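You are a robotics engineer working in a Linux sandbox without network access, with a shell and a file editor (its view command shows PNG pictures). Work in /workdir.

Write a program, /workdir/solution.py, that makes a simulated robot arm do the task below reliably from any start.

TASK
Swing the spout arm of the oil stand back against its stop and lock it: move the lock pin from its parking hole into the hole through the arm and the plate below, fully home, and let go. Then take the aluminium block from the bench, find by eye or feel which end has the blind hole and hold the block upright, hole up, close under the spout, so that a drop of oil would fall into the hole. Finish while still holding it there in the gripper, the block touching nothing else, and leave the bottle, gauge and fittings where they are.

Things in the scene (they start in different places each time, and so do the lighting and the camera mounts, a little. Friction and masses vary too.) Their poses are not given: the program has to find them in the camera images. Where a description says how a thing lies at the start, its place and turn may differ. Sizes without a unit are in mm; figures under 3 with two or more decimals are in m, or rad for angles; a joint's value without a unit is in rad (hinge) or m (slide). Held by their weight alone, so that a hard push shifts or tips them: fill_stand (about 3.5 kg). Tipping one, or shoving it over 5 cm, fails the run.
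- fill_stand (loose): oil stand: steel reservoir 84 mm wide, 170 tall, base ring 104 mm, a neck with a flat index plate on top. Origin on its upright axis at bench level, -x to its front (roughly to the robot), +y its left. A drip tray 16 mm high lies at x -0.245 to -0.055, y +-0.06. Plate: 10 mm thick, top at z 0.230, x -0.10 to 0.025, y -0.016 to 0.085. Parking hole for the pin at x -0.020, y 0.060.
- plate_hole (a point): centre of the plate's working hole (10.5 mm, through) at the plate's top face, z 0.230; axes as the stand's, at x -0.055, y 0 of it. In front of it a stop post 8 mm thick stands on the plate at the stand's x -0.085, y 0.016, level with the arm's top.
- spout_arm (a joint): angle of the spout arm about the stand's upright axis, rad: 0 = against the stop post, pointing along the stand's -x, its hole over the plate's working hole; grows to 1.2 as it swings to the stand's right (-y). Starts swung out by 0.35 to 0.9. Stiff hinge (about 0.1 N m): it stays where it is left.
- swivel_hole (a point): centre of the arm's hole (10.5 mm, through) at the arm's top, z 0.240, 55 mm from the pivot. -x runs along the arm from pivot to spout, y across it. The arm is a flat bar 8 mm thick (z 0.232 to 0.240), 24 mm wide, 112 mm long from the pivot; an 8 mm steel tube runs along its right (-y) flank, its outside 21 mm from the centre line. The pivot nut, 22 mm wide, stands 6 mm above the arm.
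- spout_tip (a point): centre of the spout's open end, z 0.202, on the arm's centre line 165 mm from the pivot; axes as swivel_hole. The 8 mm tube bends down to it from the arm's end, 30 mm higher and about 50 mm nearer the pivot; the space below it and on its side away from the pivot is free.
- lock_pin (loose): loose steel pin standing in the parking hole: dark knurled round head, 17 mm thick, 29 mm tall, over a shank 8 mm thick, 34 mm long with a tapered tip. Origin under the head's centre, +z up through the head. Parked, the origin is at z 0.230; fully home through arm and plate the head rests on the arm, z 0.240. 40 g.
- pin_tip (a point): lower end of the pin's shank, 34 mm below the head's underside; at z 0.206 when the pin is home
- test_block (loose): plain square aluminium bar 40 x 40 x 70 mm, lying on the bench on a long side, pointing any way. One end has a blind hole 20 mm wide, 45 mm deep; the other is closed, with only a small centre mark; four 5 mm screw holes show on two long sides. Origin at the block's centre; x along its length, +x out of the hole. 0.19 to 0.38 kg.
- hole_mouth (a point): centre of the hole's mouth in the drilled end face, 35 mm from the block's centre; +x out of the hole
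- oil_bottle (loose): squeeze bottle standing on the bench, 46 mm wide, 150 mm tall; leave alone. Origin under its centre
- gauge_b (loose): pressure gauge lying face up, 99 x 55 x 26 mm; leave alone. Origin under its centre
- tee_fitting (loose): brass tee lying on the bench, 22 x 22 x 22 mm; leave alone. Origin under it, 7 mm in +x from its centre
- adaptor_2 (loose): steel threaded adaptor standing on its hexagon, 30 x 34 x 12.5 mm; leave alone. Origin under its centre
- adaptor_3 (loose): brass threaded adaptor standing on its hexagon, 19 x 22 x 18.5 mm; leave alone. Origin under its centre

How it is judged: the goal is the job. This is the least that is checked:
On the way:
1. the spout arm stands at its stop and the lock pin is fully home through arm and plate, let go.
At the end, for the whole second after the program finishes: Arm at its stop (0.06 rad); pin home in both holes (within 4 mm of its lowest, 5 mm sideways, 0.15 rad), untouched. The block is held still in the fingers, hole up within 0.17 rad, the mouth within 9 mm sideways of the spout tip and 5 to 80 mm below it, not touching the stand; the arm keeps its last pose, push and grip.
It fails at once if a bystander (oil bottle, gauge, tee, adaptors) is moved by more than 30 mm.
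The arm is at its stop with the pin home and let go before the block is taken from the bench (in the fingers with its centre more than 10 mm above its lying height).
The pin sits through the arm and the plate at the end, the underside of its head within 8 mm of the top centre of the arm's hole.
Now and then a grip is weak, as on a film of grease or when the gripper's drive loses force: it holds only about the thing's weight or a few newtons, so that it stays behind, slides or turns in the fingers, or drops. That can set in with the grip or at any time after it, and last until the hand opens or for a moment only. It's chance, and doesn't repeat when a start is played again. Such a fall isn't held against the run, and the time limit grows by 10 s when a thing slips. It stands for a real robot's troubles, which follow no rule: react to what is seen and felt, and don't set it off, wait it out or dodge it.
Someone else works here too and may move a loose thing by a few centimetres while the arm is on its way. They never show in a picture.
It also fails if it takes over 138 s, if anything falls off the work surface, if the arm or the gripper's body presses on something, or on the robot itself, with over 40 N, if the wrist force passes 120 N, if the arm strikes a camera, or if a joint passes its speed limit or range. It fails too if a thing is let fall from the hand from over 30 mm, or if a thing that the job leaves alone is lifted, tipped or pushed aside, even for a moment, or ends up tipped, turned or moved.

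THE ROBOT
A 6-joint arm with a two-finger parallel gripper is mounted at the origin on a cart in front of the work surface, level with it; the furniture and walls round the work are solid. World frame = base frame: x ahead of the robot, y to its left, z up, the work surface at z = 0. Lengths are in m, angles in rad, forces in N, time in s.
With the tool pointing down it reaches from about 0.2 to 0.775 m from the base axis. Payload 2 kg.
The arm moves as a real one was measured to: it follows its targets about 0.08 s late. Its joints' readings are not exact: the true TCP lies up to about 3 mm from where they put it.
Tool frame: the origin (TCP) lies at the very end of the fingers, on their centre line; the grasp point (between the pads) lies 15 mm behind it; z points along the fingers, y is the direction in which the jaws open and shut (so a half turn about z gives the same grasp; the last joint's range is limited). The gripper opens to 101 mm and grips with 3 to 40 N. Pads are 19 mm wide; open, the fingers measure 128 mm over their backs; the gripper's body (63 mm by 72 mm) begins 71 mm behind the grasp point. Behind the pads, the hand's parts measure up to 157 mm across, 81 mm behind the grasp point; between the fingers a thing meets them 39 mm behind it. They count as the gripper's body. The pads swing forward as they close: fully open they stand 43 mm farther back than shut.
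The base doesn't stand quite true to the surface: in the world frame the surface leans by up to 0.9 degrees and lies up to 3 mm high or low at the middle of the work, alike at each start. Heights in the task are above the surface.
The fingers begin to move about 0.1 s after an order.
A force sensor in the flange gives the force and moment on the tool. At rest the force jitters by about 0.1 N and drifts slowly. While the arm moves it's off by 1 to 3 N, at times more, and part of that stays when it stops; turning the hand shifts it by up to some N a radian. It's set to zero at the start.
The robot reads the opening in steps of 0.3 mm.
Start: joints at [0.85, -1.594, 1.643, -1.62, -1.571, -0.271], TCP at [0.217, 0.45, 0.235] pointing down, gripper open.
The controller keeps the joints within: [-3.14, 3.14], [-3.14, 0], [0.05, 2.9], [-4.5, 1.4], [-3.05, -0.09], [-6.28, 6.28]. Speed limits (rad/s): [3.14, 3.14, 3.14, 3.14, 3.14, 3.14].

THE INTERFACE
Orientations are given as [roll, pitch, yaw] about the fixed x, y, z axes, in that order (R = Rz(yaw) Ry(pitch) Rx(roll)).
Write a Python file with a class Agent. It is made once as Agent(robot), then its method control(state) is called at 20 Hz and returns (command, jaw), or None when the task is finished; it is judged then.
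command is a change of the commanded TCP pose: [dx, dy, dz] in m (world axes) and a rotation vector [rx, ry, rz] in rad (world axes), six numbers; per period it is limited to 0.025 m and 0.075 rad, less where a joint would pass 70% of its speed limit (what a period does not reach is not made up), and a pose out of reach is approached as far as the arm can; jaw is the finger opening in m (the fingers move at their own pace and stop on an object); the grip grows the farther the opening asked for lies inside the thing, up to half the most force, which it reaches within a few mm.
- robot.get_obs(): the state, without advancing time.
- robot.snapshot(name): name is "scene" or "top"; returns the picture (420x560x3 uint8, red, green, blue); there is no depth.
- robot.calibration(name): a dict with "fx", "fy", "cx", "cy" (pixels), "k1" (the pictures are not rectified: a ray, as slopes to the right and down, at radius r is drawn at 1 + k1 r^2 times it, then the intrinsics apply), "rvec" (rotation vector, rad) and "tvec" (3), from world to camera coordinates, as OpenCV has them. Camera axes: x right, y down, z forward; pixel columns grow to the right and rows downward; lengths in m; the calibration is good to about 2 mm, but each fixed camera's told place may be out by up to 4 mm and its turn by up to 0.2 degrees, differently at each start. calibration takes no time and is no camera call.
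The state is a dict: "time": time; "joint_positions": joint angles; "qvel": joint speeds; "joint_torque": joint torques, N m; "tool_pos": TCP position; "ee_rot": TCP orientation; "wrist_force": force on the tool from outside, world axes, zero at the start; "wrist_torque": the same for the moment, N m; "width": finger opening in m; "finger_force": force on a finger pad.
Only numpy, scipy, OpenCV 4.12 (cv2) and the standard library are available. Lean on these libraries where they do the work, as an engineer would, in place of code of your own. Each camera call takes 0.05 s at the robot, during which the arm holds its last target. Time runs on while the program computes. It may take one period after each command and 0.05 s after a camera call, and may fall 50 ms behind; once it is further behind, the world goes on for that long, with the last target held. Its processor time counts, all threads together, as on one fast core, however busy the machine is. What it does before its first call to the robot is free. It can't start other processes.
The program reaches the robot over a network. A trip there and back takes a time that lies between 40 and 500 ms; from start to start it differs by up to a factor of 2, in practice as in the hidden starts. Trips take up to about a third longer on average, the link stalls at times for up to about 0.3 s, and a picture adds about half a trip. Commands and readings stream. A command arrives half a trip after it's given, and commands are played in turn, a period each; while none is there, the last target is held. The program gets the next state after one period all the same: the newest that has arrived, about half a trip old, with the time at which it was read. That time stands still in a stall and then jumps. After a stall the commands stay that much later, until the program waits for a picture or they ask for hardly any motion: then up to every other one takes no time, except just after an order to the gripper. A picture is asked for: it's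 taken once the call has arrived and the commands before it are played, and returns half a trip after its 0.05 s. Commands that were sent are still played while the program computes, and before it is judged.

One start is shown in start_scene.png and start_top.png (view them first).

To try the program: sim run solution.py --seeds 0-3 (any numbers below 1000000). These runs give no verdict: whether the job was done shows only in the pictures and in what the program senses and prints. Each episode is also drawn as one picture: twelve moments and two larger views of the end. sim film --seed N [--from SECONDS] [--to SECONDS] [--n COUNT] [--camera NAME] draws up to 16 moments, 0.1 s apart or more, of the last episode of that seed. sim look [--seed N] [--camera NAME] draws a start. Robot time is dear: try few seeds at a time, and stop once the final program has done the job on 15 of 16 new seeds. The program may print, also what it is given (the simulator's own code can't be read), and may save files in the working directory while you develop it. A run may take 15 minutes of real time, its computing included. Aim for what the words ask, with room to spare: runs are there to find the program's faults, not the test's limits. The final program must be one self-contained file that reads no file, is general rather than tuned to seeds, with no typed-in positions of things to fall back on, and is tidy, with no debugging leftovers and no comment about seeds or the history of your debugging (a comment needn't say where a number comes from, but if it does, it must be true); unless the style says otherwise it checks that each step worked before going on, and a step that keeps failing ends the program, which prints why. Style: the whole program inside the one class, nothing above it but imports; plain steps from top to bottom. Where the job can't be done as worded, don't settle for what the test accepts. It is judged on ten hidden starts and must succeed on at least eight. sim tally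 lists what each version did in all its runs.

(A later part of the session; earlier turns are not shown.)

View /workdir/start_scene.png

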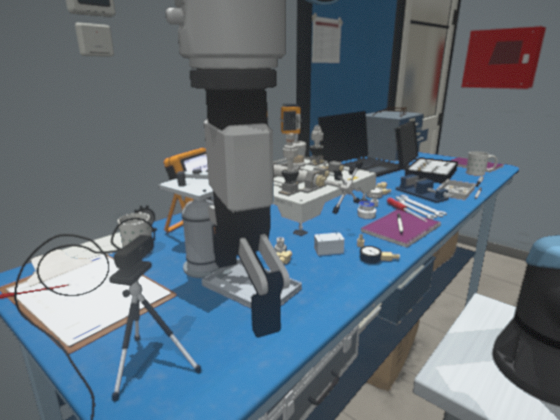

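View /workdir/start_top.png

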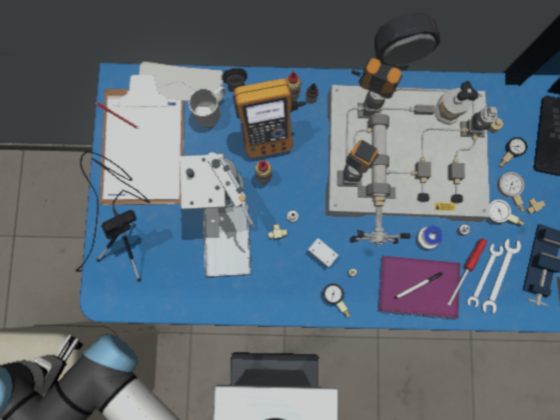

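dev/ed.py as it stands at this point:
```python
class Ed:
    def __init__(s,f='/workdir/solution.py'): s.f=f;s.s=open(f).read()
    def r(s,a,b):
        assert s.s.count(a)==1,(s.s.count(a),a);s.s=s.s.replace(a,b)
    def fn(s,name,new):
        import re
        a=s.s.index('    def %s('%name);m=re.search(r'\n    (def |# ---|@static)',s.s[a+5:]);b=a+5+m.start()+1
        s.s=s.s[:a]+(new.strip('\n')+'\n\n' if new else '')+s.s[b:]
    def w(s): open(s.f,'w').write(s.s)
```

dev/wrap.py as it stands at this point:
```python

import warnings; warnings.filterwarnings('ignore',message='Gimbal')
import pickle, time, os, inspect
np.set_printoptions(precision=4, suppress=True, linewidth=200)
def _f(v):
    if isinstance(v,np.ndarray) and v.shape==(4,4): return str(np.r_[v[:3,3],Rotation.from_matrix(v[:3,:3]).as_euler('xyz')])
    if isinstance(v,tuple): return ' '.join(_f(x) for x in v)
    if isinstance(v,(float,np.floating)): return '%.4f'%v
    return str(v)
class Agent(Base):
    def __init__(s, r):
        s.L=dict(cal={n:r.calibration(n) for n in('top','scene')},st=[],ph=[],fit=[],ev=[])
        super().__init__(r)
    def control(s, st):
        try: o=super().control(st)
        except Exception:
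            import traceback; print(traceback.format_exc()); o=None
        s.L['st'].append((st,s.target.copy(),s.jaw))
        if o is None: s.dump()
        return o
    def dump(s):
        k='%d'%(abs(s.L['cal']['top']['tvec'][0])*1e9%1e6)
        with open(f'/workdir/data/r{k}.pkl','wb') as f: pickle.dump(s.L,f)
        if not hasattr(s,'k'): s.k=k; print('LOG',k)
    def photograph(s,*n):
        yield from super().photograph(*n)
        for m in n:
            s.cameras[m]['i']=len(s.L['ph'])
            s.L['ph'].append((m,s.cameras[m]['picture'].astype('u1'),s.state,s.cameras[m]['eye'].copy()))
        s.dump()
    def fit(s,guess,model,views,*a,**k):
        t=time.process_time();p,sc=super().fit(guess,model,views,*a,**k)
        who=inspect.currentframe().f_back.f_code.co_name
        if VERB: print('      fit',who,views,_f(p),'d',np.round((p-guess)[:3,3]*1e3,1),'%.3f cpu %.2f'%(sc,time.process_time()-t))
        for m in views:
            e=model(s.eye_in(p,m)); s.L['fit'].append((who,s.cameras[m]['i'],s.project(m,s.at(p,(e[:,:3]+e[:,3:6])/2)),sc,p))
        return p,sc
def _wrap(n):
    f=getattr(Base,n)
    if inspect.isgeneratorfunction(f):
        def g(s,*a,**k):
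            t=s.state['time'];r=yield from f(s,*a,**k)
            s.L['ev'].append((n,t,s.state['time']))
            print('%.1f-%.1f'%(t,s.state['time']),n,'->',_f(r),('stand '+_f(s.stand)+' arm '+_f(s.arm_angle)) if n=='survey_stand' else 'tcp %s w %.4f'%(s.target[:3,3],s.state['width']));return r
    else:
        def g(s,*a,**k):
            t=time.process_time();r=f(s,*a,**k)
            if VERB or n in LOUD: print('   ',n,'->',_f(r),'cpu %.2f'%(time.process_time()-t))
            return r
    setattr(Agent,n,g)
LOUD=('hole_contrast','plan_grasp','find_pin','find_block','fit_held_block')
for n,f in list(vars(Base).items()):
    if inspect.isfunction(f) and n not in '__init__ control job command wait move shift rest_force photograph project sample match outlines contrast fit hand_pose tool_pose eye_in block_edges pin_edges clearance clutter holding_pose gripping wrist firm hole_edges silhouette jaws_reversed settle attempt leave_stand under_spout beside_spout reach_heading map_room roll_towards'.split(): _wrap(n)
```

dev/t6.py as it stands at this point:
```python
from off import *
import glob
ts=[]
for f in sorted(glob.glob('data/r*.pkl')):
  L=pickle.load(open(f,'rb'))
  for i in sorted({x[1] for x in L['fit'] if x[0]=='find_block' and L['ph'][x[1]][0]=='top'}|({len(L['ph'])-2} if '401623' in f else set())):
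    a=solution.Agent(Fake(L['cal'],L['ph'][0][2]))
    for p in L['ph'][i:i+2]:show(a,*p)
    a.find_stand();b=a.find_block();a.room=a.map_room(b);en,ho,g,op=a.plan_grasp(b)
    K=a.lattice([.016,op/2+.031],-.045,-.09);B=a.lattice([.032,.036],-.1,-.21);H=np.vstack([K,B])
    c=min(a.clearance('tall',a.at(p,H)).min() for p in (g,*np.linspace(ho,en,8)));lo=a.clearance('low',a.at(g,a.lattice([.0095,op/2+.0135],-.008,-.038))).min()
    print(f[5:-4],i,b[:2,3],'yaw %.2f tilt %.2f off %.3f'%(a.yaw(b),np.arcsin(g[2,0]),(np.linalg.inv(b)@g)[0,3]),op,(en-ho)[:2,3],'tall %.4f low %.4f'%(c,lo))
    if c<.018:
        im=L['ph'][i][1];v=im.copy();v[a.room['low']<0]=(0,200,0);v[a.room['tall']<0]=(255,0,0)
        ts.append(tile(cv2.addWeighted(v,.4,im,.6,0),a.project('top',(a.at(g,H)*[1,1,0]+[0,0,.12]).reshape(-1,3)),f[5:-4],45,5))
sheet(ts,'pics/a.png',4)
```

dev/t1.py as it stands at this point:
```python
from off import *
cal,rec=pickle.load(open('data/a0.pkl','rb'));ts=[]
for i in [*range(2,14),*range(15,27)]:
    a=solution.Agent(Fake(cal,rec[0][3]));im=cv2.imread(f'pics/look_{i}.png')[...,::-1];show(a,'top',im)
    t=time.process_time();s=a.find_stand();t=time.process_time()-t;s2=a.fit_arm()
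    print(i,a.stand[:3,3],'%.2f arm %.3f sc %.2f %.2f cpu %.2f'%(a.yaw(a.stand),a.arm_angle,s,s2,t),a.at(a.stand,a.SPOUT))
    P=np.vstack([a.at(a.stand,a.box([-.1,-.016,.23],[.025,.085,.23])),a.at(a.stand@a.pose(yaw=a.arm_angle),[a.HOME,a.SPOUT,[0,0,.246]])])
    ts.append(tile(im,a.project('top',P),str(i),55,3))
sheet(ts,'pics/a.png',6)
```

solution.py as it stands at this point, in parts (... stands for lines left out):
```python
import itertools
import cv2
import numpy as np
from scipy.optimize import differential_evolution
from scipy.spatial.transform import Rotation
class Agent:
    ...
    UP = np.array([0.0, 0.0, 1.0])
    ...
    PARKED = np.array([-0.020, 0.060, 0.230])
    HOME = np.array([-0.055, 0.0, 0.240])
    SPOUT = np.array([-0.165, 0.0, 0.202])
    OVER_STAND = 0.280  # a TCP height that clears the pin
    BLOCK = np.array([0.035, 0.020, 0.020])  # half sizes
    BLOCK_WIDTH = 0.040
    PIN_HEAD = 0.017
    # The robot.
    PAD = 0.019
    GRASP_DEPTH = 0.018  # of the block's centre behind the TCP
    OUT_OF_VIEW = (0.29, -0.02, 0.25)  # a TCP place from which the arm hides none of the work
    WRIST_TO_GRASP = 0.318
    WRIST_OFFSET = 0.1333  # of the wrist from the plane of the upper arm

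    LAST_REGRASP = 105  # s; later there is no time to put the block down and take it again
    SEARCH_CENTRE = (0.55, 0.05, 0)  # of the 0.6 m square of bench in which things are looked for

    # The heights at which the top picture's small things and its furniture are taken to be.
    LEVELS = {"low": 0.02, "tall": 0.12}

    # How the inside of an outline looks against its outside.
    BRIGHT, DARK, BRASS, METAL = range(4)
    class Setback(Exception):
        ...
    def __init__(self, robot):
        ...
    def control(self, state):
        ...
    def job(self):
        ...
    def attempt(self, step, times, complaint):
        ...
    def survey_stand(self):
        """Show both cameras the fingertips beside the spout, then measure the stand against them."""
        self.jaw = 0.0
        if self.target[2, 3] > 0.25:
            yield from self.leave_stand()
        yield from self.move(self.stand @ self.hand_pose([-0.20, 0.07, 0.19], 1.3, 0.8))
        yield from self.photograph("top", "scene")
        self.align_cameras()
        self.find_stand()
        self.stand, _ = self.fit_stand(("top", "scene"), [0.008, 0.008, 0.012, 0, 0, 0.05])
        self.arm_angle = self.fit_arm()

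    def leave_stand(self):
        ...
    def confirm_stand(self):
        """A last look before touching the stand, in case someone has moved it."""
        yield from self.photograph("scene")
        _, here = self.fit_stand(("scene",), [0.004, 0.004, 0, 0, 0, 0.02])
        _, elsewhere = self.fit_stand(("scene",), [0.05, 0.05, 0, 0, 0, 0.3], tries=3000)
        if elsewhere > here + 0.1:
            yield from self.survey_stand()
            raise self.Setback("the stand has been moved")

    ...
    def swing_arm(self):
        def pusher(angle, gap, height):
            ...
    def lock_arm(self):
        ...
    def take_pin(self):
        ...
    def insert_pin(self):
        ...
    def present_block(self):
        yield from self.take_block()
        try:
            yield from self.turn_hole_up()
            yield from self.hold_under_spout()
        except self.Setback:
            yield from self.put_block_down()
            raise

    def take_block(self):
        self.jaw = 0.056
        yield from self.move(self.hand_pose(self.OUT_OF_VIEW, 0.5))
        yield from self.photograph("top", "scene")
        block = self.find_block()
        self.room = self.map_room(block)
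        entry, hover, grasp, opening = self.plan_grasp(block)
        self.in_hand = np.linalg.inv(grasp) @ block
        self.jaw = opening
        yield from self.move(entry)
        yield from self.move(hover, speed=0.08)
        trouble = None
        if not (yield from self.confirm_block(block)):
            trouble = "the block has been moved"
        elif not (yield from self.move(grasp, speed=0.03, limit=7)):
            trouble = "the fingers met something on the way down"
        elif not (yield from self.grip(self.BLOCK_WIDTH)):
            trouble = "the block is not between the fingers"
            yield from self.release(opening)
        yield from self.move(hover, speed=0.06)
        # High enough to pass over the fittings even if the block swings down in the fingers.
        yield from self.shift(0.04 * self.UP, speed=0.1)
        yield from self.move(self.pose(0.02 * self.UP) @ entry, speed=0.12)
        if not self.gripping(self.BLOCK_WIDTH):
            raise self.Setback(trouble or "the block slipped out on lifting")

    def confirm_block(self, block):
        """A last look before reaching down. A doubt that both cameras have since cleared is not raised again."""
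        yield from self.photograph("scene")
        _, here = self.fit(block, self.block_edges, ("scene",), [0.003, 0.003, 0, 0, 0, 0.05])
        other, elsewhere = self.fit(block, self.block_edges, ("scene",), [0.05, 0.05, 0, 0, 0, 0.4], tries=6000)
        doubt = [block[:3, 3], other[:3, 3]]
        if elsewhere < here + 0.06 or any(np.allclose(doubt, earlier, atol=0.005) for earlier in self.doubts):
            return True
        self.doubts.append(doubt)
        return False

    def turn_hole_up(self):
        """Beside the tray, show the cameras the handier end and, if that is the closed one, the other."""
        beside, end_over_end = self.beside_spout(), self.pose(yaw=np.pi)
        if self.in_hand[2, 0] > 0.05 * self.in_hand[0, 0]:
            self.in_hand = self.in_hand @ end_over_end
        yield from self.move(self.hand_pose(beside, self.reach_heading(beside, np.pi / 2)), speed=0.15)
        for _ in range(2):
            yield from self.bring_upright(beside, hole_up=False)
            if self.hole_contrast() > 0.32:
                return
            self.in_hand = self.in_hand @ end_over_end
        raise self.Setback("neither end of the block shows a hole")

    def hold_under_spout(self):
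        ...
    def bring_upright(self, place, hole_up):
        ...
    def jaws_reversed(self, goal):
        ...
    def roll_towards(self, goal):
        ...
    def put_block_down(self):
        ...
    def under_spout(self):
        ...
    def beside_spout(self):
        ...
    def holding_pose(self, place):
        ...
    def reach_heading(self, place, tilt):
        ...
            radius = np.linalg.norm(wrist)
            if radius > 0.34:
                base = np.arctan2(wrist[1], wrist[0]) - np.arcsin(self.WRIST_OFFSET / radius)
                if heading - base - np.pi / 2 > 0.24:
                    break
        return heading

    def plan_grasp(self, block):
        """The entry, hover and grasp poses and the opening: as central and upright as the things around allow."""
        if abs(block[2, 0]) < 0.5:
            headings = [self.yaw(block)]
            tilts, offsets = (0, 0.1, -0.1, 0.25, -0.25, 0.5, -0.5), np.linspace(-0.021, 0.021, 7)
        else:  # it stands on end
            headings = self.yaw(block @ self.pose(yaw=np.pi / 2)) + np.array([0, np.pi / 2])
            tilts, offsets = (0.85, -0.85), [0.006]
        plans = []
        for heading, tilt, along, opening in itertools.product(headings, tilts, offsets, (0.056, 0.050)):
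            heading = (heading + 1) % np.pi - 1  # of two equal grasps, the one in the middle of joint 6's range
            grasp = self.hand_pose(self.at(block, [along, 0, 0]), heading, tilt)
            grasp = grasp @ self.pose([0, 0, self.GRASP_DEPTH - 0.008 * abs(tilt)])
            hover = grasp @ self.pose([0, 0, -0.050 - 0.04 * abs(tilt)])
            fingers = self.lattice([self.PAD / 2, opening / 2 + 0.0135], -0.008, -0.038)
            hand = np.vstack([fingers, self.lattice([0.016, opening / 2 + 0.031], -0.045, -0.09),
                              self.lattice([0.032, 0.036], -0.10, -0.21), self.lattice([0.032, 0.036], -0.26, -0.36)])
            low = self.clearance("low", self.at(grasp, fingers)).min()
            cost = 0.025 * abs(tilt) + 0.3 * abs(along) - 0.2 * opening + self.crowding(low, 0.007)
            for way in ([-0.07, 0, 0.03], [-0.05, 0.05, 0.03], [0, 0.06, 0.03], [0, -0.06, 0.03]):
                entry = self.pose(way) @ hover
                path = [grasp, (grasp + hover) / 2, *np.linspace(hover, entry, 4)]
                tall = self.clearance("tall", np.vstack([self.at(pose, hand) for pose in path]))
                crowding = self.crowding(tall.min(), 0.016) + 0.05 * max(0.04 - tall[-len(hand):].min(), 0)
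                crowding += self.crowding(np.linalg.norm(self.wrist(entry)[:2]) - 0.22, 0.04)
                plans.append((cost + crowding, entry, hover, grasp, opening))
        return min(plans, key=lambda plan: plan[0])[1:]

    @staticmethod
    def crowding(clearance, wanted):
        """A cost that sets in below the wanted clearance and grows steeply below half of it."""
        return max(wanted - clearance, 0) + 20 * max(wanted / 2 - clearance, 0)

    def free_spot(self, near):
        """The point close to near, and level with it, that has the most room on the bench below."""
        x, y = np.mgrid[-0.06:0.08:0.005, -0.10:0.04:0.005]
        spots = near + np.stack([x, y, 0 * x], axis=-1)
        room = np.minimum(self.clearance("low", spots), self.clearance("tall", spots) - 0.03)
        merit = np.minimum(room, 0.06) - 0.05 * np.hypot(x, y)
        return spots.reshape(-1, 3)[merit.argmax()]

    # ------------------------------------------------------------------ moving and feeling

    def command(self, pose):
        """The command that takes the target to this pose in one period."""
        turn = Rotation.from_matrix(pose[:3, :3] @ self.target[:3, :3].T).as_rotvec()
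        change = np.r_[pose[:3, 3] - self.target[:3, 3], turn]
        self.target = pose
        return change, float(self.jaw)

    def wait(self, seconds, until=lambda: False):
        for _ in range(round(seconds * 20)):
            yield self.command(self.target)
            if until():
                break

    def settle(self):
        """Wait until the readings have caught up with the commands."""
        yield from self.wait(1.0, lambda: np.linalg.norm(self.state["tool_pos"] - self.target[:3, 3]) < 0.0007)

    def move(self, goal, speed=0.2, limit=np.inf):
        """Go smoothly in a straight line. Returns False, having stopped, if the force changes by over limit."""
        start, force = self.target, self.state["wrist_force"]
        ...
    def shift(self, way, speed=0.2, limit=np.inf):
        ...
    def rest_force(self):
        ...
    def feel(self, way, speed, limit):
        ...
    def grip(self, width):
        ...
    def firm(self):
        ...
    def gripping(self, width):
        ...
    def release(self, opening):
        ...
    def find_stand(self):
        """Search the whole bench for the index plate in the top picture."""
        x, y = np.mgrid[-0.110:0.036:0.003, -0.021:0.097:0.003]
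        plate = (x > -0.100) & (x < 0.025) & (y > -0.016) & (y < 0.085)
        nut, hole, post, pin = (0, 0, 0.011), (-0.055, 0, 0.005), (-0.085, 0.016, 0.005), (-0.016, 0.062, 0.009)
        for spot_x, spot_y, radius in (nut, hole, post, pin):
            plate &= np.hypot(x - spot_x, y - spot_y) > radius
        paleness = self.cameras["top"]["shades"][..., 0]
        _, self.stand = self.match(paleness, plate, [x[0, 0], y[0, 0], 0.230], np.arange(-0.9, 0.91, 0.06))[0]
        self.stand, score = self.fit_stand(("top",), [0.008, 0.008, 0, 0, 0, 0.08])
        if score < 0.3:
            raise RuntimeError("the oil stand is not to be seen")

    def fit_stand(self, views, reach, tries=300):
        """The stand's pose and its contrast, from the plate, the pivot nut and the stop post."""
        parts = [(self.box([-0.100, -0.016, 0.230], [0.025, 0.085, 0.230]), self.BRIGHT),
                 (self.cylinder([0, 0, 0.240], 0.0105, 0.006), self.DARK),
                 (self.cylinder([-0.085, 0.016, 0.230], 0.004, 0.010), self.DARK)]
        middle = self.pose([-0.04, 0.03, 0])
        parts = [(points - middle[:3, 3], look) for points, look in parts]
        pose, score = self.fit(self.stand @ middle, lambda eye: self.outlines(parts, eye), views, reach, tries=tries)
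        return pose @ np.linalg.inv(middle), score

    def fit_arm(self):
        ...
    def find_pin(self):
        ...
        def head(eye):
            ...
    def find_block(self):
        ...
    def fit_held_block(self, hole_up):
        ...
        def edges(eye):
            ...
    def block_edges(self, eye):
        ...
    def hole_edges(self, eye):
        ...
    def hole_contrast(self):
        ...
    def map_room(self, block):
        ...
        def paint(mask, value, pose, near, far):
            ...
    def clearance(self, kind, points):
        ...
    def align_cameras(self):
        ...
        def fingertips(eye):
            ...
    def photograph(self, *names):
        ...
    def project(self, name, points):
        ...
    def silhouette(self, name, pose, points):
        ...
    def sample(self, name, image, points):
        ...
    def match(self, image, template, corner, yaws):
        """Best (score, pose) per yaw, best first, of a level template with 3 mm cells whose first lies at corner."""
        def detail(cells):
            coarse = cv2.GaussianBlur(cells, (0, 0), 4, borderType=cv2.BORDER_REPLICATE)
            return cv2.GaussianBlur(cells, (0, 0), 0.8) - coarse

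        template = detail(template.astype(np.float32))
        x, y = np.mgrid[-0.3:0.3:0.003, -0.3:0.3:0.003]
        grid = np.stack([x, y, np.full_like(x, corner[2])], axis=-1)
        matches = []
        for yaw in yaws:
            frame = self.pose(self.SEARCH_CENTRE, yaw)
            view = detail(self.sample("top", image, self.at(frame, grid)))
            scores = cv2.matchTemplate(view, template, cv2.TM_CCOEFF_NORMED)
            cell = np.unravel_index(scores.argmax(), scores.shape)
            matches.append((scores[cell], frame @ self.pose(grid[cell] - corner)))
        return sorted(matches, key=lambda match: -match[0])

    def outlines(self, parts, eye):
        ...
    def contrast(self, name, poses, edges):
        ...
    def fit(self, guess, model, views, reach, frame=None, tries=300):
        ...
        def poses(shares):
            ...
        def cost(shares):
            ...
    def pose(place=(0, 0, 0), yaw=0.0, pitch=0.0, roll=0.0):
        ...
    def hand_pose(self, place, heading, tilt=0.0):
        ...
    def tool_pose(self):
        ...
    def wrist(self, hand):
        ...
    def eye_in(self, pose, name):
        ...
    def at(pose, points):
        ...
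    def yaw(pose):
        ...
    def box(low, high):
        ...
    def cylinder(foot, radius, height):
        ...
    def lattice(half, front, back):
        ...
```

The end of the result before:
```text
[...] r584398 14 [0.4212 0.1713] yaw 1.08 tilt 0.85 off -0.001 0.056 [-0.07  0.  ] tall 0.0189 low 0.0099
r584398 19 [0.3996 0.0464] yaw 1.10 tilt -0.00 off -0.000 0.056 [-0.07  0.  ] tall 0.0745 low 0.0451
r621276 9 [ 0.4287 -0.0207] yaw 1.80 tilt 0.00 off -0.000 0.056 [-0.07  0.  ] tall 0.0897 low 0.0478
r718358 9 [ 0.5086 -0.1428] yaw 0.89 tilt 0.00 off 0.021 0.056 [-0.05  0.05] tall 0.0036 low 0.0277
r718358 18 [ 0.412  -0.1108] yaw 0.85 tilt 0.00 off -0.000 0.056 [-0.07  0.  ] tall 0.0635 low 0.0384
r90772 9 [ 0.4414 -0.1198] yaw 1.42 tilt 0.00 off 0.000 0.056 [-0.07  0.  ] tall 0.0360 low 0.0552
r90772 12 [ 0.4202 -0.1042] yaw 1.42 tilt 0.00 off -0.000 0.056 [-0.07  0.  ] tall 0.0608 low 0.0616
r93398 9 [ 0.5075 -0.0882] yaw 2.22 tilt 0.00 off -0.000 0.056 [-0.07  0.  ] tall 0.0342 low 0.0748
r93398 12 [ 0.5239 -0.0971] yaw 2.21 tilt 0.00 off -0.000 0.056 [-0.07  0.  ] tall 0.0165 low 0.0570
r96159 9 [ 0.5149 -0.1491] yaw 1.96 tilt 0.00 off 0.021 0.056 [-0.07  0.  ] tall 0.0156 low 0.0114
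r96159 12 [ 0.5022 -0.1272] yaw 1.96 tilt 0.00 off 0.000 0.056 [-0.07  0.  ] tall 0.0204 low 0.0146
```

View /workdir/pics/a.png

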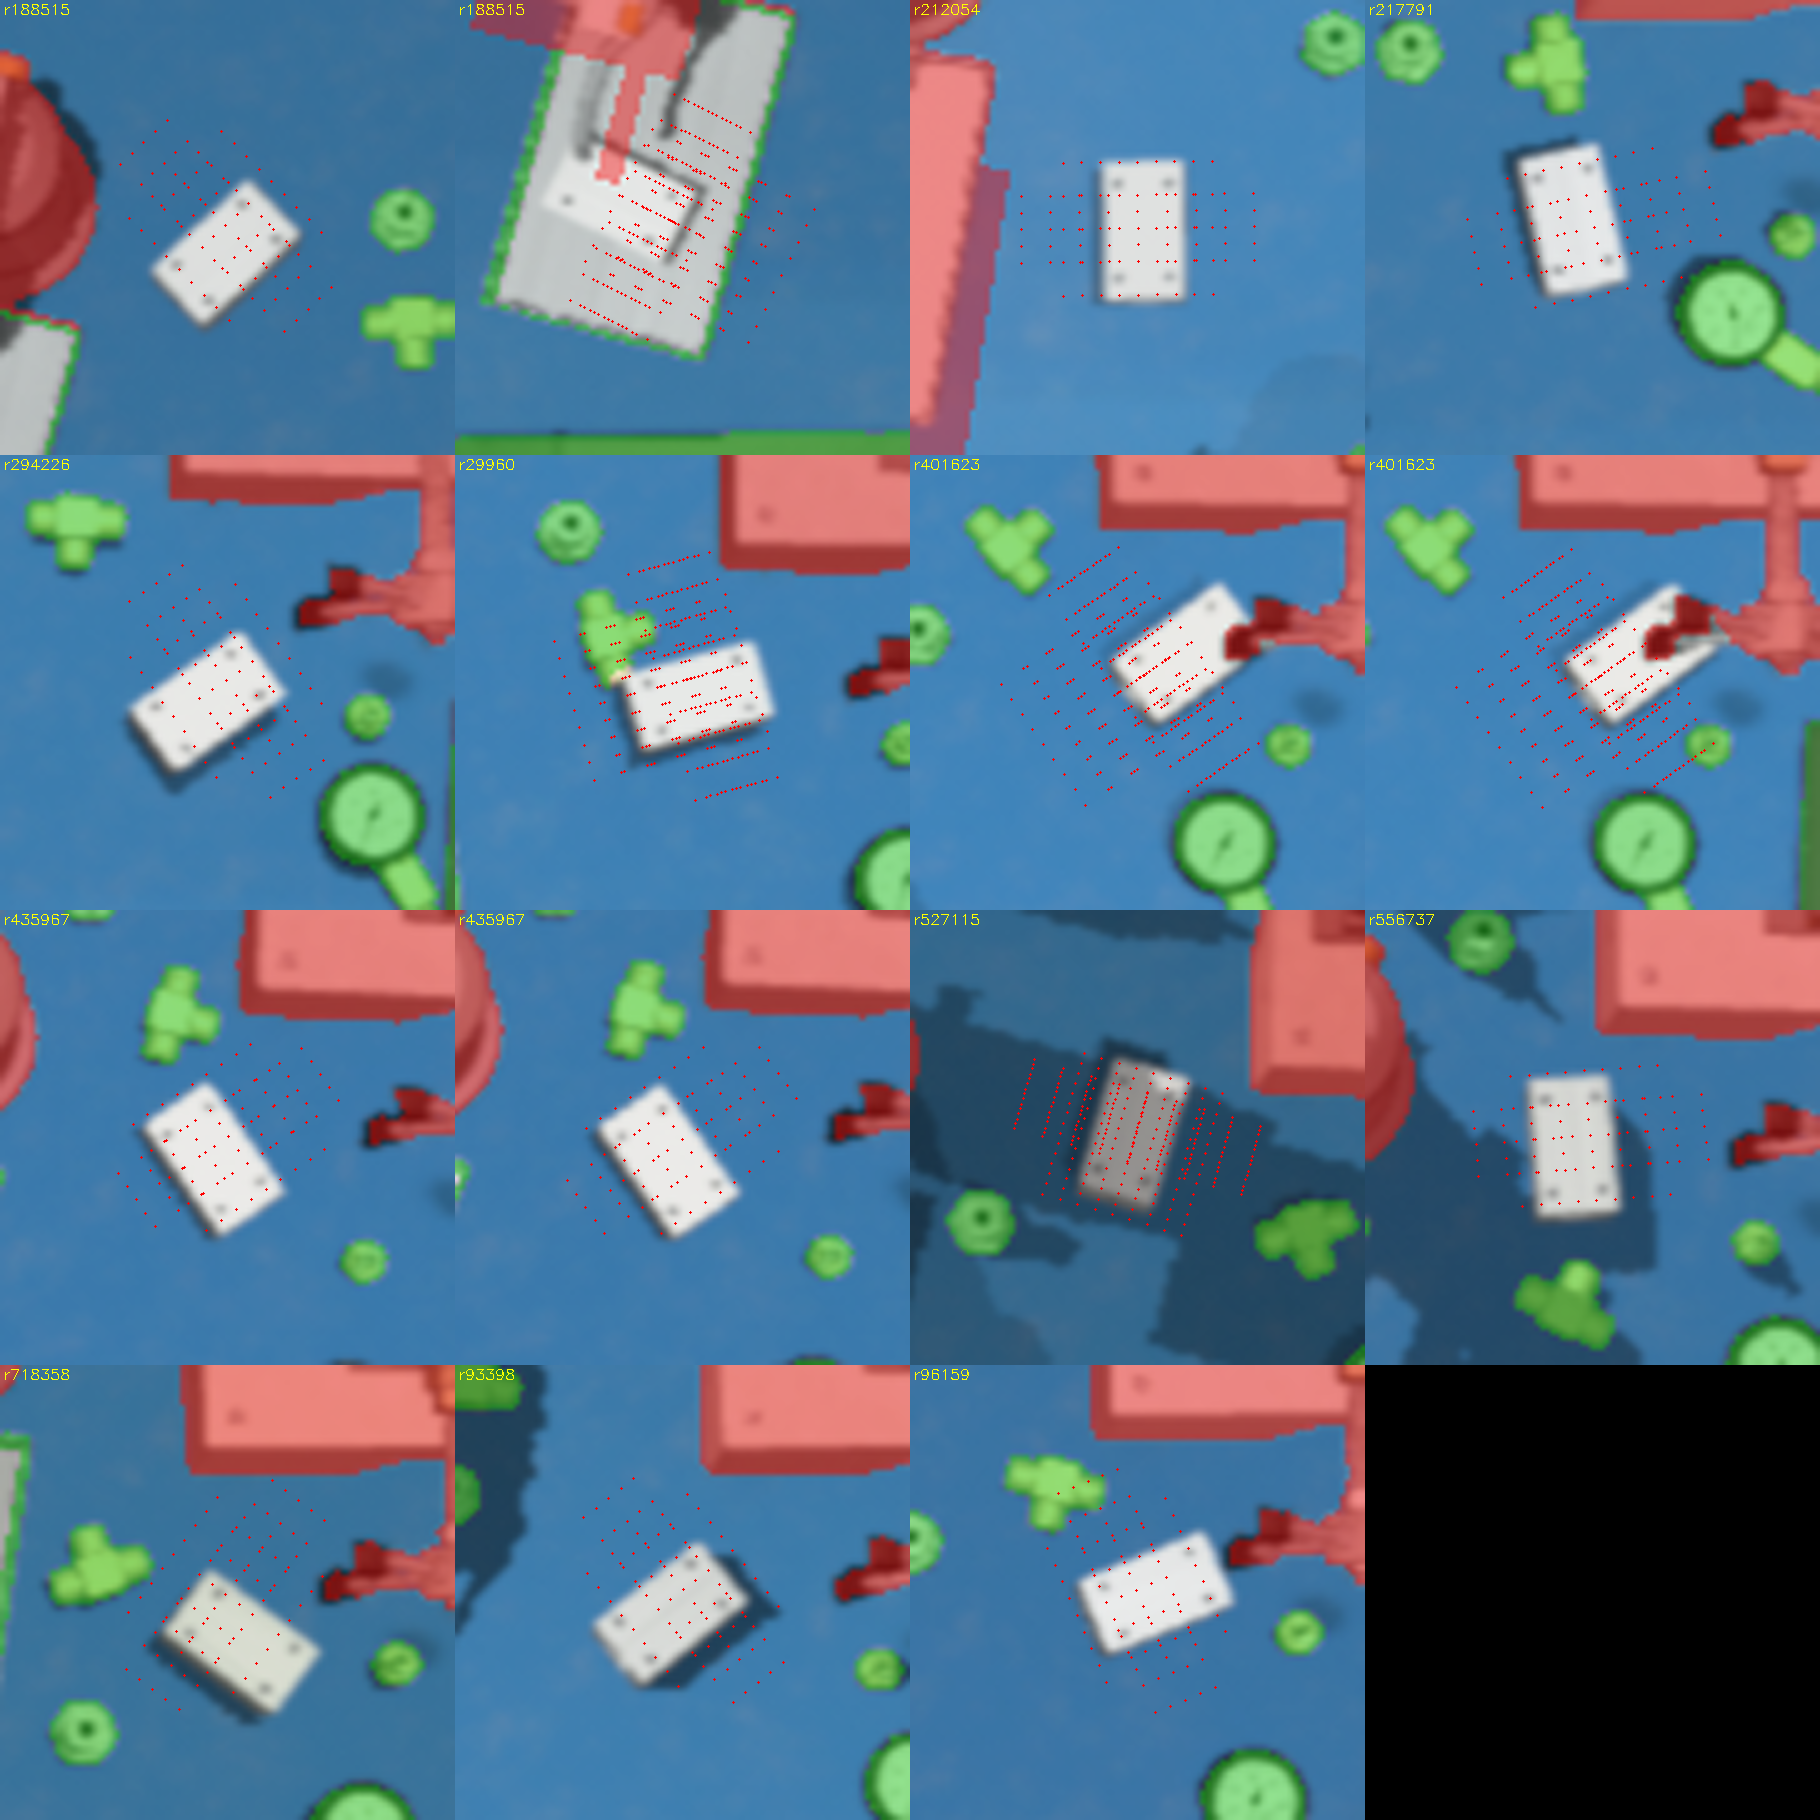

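```bash
cd /workdir/dev; python3 - <<'E'
from ed import *
e=Ed()
e.fn('plan_grasp','''
    def plan_grasp(self, block):
        """The entry, hover and grasp poses and the opening: as central and upright as the things around allow."""
        if abs(block[2, 0]) < 0.5:
            headings = [self.yaw(block)]
            tilts, offsets = (0, 0.1, -0.1, 0.25, -0.25, 0.5, -0.5), np.linspace(-0.021, 0.021, 7)
        else:  # it stands on end
            headings = self.yaw(block @ self.pose(yaw=np.pi / 2)) + np.array([0, np.pi / 2])
            tilts, offsets = (0.85, -0.85), [0.006]
        plans = []
        for heading, tilt, along, opening in itertools.product(headings, tilts, offsets, (0.056, 0.050)):
            heading = (heading + 1) % np.pi - 1  # of two equal grasps, the one in the middle of joint 6's range
            grasp = self.hand_pose(self.at(block, [along, 0, 0]), heading, tilt)
            grasp = grasp @ self.pose([0, 0, self.GRASP_DEPTH - 0.008 * abs(tilt)])
            hover = grasp @ self.pose([0, 0, -0.050 - 0.04 * abs(tilt)])
            hand = self.hand_points(opening)
            for way in ([-0.07, 0, 0.03], [-0.05, 0.05, 0.03], [0, 0.06, 0.03], [0, -0.06, 0.03]):
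                entry = self.pose(way) @ hover
                cost = 0.025 * abs(tilt) + 0.3 * abs(along) + 0.2 * (0.056 - opening)
                cost += self.path_cost(hand, [grasp, (grasp + hover) / 2, *np.linspace(hover, entry, 5)])
                cost += 0.05 * max(0.04 - self.clearance("tall", self.at(entry, hand)).min(), 0)
                cost += self.crowding(np.linalg.norm(self.wrist(entry)[:2]) - 0.22, 0.04)
                plans.append((cost, entry, hover, grasp, opening))
        cost, *plan = min(plans, key=lambda plan: plan[0])
        if cost > self.crowding(-0.004, 0.016):
            raise RuntimeError("there is no room for the hand at the block")
        return plan

    def plan_draw(self, entry, grasp, opening):
        """How far to draw the block sideways, just above the bench, before it is free to be lifted."""
        block = self.at(self.in_hand, self.lattice(self.BLOCK[:2], self.BLOCK[2], -self.BLOCK[2]))
        load = np.vstack([self.hand_points(opening), block])
        plans = []
        for length, bearing in itertools.product((0, 0.025, 0.05, 0.075), np.arange(12) * np.pi / 6):
            draw = self.at(self.pose(yaw=bearing), [length, 0, 0])
            drawn = self.pose(draw + 0.008 * self.UP) @ grasp
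            lifted, away = self.pose(draw + self.LIFT * self.UP) @ grasp, self.pose(draw + 0.02 * self.UP) @ entry
            cost = 0.1 * length + self.path_cost(load, np.linspace(lifted, away, 5))
            if length:
                cost += self.path_cost(load, np.linspace(grasp, drawn, 5)[1:])
            plans.append((cost, draw))
        return min(plans, key=lambda plan: plan[0])[1]

    def hand_points(self, opening):
        """Points in the fingers, the knuckles, the gripper's body and the wrist."""
        return np.vstack([self.lattice([self.PAD / 2, opening / 2 + 0.0135], -0.008, -0.038),
                          self.lattice([0.016, opening / 2 + 0.031], -0.047, -0.09),
                          self.lattice([0.032, 0.036], -0.10, -0.21),
                          self.lattice([0.032, 0.036], -0.26, -0.36)])

    def path_cost(self, points, poses):
        """How badly the points, taken through the poses, crowd the things on the bench and the furniture."""
        swept = np.vstack([self.at(pose, points) for pose in poses])
        height = swept[..., 2] - self.stand[2, 3]
        low = self.clearance("low", swept).min(initial=1, where=height < 0.042)
        tall = self.clearance("tall", swept).min(initial=1, where=height > 0.055)
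        return self.crowding(low, 0.007) + self.crowding(tall, 0.016)
''')
e.fn('take_block','''
    def take_block(self):
        self.jaw = 0.056
        yield from self.move(self.hand_pose(self.OUT_OF_VIEW, 0.5))
        yield from self.photograph("top", "scene")
        block = self.find_block()
        self.room = self.map_room(block)
        entry, hover, grasp, opening = self.plan_grasp(block)
        self.in_hand = np.linalg.inv(grasp) @ block
        draw = self.plan_draw(entry, grasp, self.BLOCK_WIDTH)

        self.jaw = opening
        yield from self.move(entry)
        yield from self.move(hover, speed=0.08)
        trouble = None
        if not (yield from self.confirm_block(block)):
            trouble = "the block has been moved"
        elif not (yield from self.move(grasp, speed=0.03, limit=7)):
            trouble = "the fingers met something on the way down"
        elif not (yield from self.grip(self.BLOCK_WIDTH)):
            trouble = "the block is not between the fingers"
        if trouble:
            yield from self.release(opening)
            yield from self.move(hover, speed=0.06)
            yield from self.move(entry)
            raise self.Setback(trouble)

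        if draw.any():
            yield from self.shift(0.008 * self.UP, speed=0.03)
            yield from self.shift(draw, speed=0.06)
        yield from self.move(self.pose(draw + self.LIFT * self.UP) @ grasp, speed=0.06)
        yield from self.move(self.pose(draw + 0.02 * self.UP) @ entry, speed=0.12)
        if not self.gripping(self.BLOCK_WIDTH):
            raise self.Setback("the block slipped out on lifting")
''')
e.r("plan_draw(entry, grasp, self.BLOCK_WIDTH)","plan_draw(entry, grasp)");e.r("def plan_draw(self, entry, grasp, opening)","def plan_draw(self, entry, grasp)");e.r("[self.hand_points(opening), block]","[self.hand_points(self.BLOCK_WIDTH), block]")
e.r("    LAST_REGRASP =","    LIFT = 0.09  # takes the block over the fittings even if it swings down in the fingers\n    LAST_REGRASP =")
e.r('''        _, self.stand = self.match(paleness, plate, [x[0, 0], y[0, 0], 0.230], np.arange(-0.9, 0.91, 0.06))[0]
        self.stand, score = self.fit_stand(("top",), [0.008, 0.008, 0, 0, 0, 0.08])
        if score < 0.3:
            raise RuntimeError("the oil stand is not to be seen")
''','''        matches = self.match(paleness, plate, [x[0, 0], y[0, 0], 0.230], np.arange(-0.9, 0.91, 0.06))
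        guesses = [pose for _, pose in matches[:8]]
        if self.stand is not None:
            guesses.append(self.stand)
        found = [self.fit_stand(guess, ("top",), [0.008, 0.008, 0, 0, 0, 0.08]) for guess in guesses]
        self.stand, score = max(found, key=lambda fit: fit[1])
        if score < 0.3:
            raise RuntimeError("the oil stand is not to be seen")
''')
e.s=e.s.replace('self.fit_stand(("','self.fit_stand(self.stand, ("')
e.r("def fit_stand(self, views","def fit_stand(self, guess, views");e.r("self.fit(self.stand @ middle","self.fit(guess @ middle")
e.r('''            cell = np.unravel_index(scores.argmax(), scores.shape)
            matches.append((scores[cell], frame @ self.pose(grid[cell] - corner)))
''','''            for _ in range(2):
                _, score, _, (column, row) = cv2.minMaxLoc(scores)
                matches.append((score, frame @ self.pose(grid[row, column] - corner)))
                cv2.circle(scores, (column, row), 20, -1, cv2.FILLED)
''')
e.r('"""Best (score, pose) per yaw, best first, of a level template with 3 mm cells whose first lies at corner."""','"""Two (score, pose) per yaw, best first, for a level template with 3 mm cells whose first lies at corner."""')
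e.w()
w=Ed('wrap.py');w.r("gripping wrist","gripping hand_points path_cost wrist");w.r("'plan_grasp',","'plan_grasp','plan_draw',");w.w()
w=Ed('t6.py');w.r("'tall %.4f low %.4f'%(c,lo))","'tall %.4f low %.4f'%(c,lo),'cost %.3f'%a.path_cost(a.hand_points(op),[g,*np.linspace(ho,en,8)]),'draw',dr[:2],'st',a.stand[:2,3],SS)");w.r("    K=a.lat","    a.in_hand=np.linalg.inv(g)@b;dr=a.plan_draw(en,g)\n    K=a.lat")
w.r("    a.find_stand();","""    R=[];fs=a.fit_stand
    def gg(*x,**k): R.append(fs(*x,**k));return R[-1]
    a.fit_stand=gg;a.find_stand();SS='%.2f/%.2f'%(max(s for p,s in R),max([0]+[s for p,s in R if np.linalg.norm(p[:3,3]-a.stand[:3,3])>.02]))
    """);w.w()
E
cd ..; python3 dev/t6.py; python3 dev/t1.py | cut -c1-70; awk 'length>120' solution.py
```

```text
r188515 9 [0.532  0.0041] yaw 2.32 tilt 0.00 off 0.000 0.056 [-0.07  0.  ] tall 0.0305 low 0.0245 cost 0.000 draw [0. 0.] st [0.5932 0.1428] 0.64/0.36
r188515 12 [0.5625 0.0209] yaw 2.33 tilt -0.00 off 0.000 0.056 [ 0.   -0.06] tall 0.0149 low 0.0339 cost 0.001 draw [0. 0.] st [0.593  0.1427] 0.64/0.36
r188515 15 [0.3989 0.0625] yaw 1.11 tilt 0.00 off 0.000 0.056 [-0.07  0.  ] tall 0.0675 low 0.0489 cost 0.000 draw [0. 0.] st [0.5931 0.1427] 0.64/0.36
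r188515 17 [0.4268 0.1892] yaw 1.11 tilt 0.50 off -0.007 0.05 [-0.07  0.  ] tall 0.0083 low 0.0198 cost 0.010 draw [-0.025  0.   ] st [0.5932 0.1426] 0.64/0.36
r212054 15 [0.4591 0.0581] yaw 0.01 tilt -0.00 off 0.000 0.056 [-0.07  0.  ] tall 0.0553 low 0.0482 cost 0.000 draw [0. 0.] st [0.6109 0.1888] 0.51/0.37
r217791 9 [ 0.4933 -0.1114] yaw 0.17 tilt 0.00 off -0.014 0.056 [-0.07  0.  ] tall 0.0152 low 0.0213 cost 0.001 draw [0. 0.] st [0.5819 0.0844] 0.57/0.35
r294226 9 [ 0.508 -0.128] yaw 2.18 tilt 0.00 off 0.007 0.056 [-0.07  0.  ] tall 0.0205 low 0.0317 cost 0.000 draw [0.0125 0.0217] st [0.5927 0.1308] 0.63/0.40
r294226 12 [ 0.4893 -0.1389] yaw 2.19 tilt 0.00 off 0.000 0.056 [-0.07  0.  ] tall 0.0154 low 0.0366 cost 0.001 draw [0.0125 0.0217] st [0.593  0.1307] 0.63/0.40
r29960 9 [ 0.5295 -0.1071] yaw 1.84 tilt -0.25 off -0.011 0.056 [-0.07  0.  ] tall 0.0062 low 0.0044 cost 0.007 draw [-0.0433  0.025 ] st [0.649  0.1103] 0.60/0.41
r29960 12 [ 0.41   -0.0358] yaw 0.85 tilt 0.00 off -0.000 0.056 [-0.07  0.  ] tall 0.1056 low 0.0362 cost 0.000 draw [0. 0.] st [0.649  0.1101] 0.60/0.41
r29960 14 [ 0.4129 -0.03  ] yaw 0.88 tilt 0.85 off -0.001 0.056 [0.   0.06] tall 0.0730 low 0.0008 cost 0.000 draw [0. 0.] st [0.6491 0.1101] 0.60/0.41
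r354984 9 [ 0.4581 -0.1298] yaw 3.13 tilt 0.00 off 0.000 0.056 [-0.07  0.  ] tall 0.0305 low 0.0505 cost 0.000 draw [0. 0.] st [0.6743 0.1681] 0.49/0.40
r354984 12 [ 0.4407 -0.1571] yaw 0.01 tilt 0.00 off -0.000 0.056 [-0.07  0.  ] tall 0.0454 low 0.0225 cost 0.000 draw [0. 0.] st [0.6743 0.1681] 0.49/0.40
r374013 9 [ 0.4922 -0.1305] yaw 2.03 tilt 0.00 off -0.000 0.056 [-0.07  0.  ] tall 0.0210 low 0.0102 cost 0.000 draw [0. 0.] st [0.5914 0.0771] 0.61/0.42
r401623 9 [ 0.53   -0.1653] yaw 2.18 tilt 0.25 off 0.017 0.056 [-0.07  0.  ] tall 0.0101 low 0.0237 cost 0.006 draw [0.   0.05] st [0.6693 0.1746] 0.52/0.45
r401623 12 [ 0.5284 -0.1806] yaw 2.18 tilt 0.50 off 0.014 0.056 [-0.07  0.  ] tall 0.0115 low 0.0116 cost 0.003 draw [0.    0.075] st [0.6693 0.1744] 0.52/0.45
r402365 9 [ 0.427  -0.0513] yaw 1.56 tilt 0.00 off 0.000 0.056 [-0.07  0.  ] tall 0.1017 low 0.0540 cost 0.000 draw [0. 0.] st [0.6853 0.111 ] 0.64/0.42
r402365 12 [ 0.4358 -0.0381] yaw 1.55 tilt 0.00 off -0.000 0.056 [-0.07  0.  ] tall 0.1005 low 0.0486 cost 0.000 draw [0. 0.] st [0.6853 0.1109] 0.64/0.42
r425090 9 [ 0.48   -0.1397] yaw 2.48 tilt 0.00 off 0.000 0.056 [-0.07  0.  ] tall 0.0228 low 0.0338 cost 0.000 draw [0. 0.] st [0.6883 0.1039] 0.58/0.32
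r435967 9 [ 0.5188 -0.1064] yaw 0.63 tilt -0.00 off 0.000 0.05 [-0.07  0.  ] tall 0.0152 low 0.0443 cost 0.001 draw [0. 0.] st [0.5822 0.0407] 0.61/0.41
r435967 12 [ 0.5146 -0.1008] yaw 0.63 tilt 0.00 off 0.000 0.056 [-0.07  0.  ] tall 0.0171 low 0.0441 cost 0.000 draw [0. 0.] st [0.5821 0.0405] 0.61/0.41
r481644 9 [ 0.4417 -0.1744] yaw 1.04 tilt 0.00 off -0.000 0.056 [-0.07  0.  ] tall 0.0183 low 0.0154 cost 0.000 draw [0. 0.] st [0.5914 0.1789] 0.59/0.43
r527115 9 [ 0.5731 -0.0575] yaw 2.88 tilt 0.10 off 0.005 0.056 [-0.07  0.  ] tall 0.0153 low 0.0349 cost 0.001 draw [0. 0.] st [0.6117 0.111 ] 0.60/0.35
r556737 9 [ 0.5377 -0.1051] yaw -3.05 tilt 0.00 off 0.007 0.05 [-0.07  0.  ] tall 0.0139 low 0.0414 cost 0.002 draw [-0.0125  0.0217] st [0.5748 0.0294] 0.60/0.40
r584398 9 [0.4531 0.0122] yaw 2.31 tilt 0.00 off 0.000 0.056 [-0.07  0.  ] tall 0.0377 low 0.0490 cost 0.000 draw [0. 0.] st [0.5918 0.1383] 0.62/0.35
r584398 12 [0.399  0.0467] yaw 1.08 tilt 0.00 off 0.000 0.056 [-0.07  0.  ] tall 0.0750 low 0.0446 cost 0.000 draw [0. 0.] st [0.592  0.1382] 0.62/0.35
r584398 14 [0.4222 0.1711] yaw 1.11 tilt 0.85 off -0.001 0.056 [-0.07  0.  ] tall 0.0180 low 0.0105 cost 0.000 draw [-0.075  0.   ] st [0.592  0.1383] 0.62/0.35
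r584398 19 [0.3997 0.0463] yaw 1.10 tilt -0.00 off 0.000 0.056 [-0.07  0.  ] tall 0.0745 low 0.0451 cost 0.000 draw [0. 0.] st [0.592  0.1384] 0.62/0.35
r621276 9 [ 0.4282 -0.02  ] yaw 1.80 tilt 0.00 off 0.000 0.056 [-0.07  0.  ] tall 0.0893 low 0.0475 cost 0.000 draw [0. 0.] st [0.6065 0.1448] 0.60/0.36
r718358 9 [ 0.5085 -0.1429] yaw 0.89 tilt 0.00 off 0.021 0.056 [-0.05  0.05] tall 0.0034 low 0.0278 cost 0.105 draw [0.    0.025] st [0.6815 0.0152] 0.55/0.36
r718358 18 [ 0.4121 -0.1105] yaw 0.86 tilt -0.00 off -0.000 0.056 [-0.07  0.  ] tall 0.0638 low 0.0390 cost 0.000 draw [0. 0.] st [0.6818 0.0139] 0.55/0.36
r90772 9 [ 0.4415 -0.1197] yaw 1.42 tilt 0.00 off 0.000 0.056 [-0.07  0.  ] tall 0.0362 low 0.0552 cost 0.000 draw [0. 0.] st [0.7157 0.0076] 0.48/0.37
r90772 12 [ 0.4201 -0.1043] yaw 1.42 tilt 0.00 off -0.000 0.056 [-0.07  0.  ] tall 0.0608 low 0.0615 cost 0.000 draw [0. 0.] st [0.7158 0.0077] 0.48/0.37
r93398 9 [ 0.5071 -0.0879] yaw 2.21 tilt 0.00 off 0.000 0.056 [-0.07  0.  ] tall 0.0345 low 0.0751 cost 0.000 draw [0. 0.] st [0.6674 0.1128] 0.62/0.34
r93398 12 [ 0.5237 -0.0973] yaw 2.21 tilt 0.00 off 0.000 0.056 [-0.07  0.  ] tall 0.0165 low 0.0571 cost 0.000 draw [0. 0.] st [0.6674 0.1127] 0.62/0.34
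r96159 9 [ 0.5151 -0.1494] yaw 1.95 tilt 0.00 off 0.021 0.056 [-0.07  0.  ] tall 0.0154 low 0.0115 cost 0.001 draw [-0.0125  0.0217] st [0.6973 0.1223] 0.63/0.40
r96159 12 [ 0.5023 -0.1278] yaw 1.95 tilt 0.00 off 0.000 0.056 [-0.07  0.  ] tall 0.0201 low 0.0143 cost 0.000 draw [0. 0.] st [0.6974 0.1224] 0.63/0.40
Traceback (most recent call last):
  File "/workdir/dev/t1.py", line 6, in <module>
    print(i,a.stand[:3,3],'%.2f arm %.3f sc %.2f %.2f cpu %.2f'%(a.yaw(a.stand),a.arm_angle,s,s2,t),a.at(a.stand,a.SPOUT))
                          ~~~~~~~~~~~~~~~~~~~~~~~~~~~~~~~~~~~~~^~~~~~~~~~~~~~~~~~~~~~~~~~~~~~~~~~~~
TypeError: must be real number, not NoneType
```

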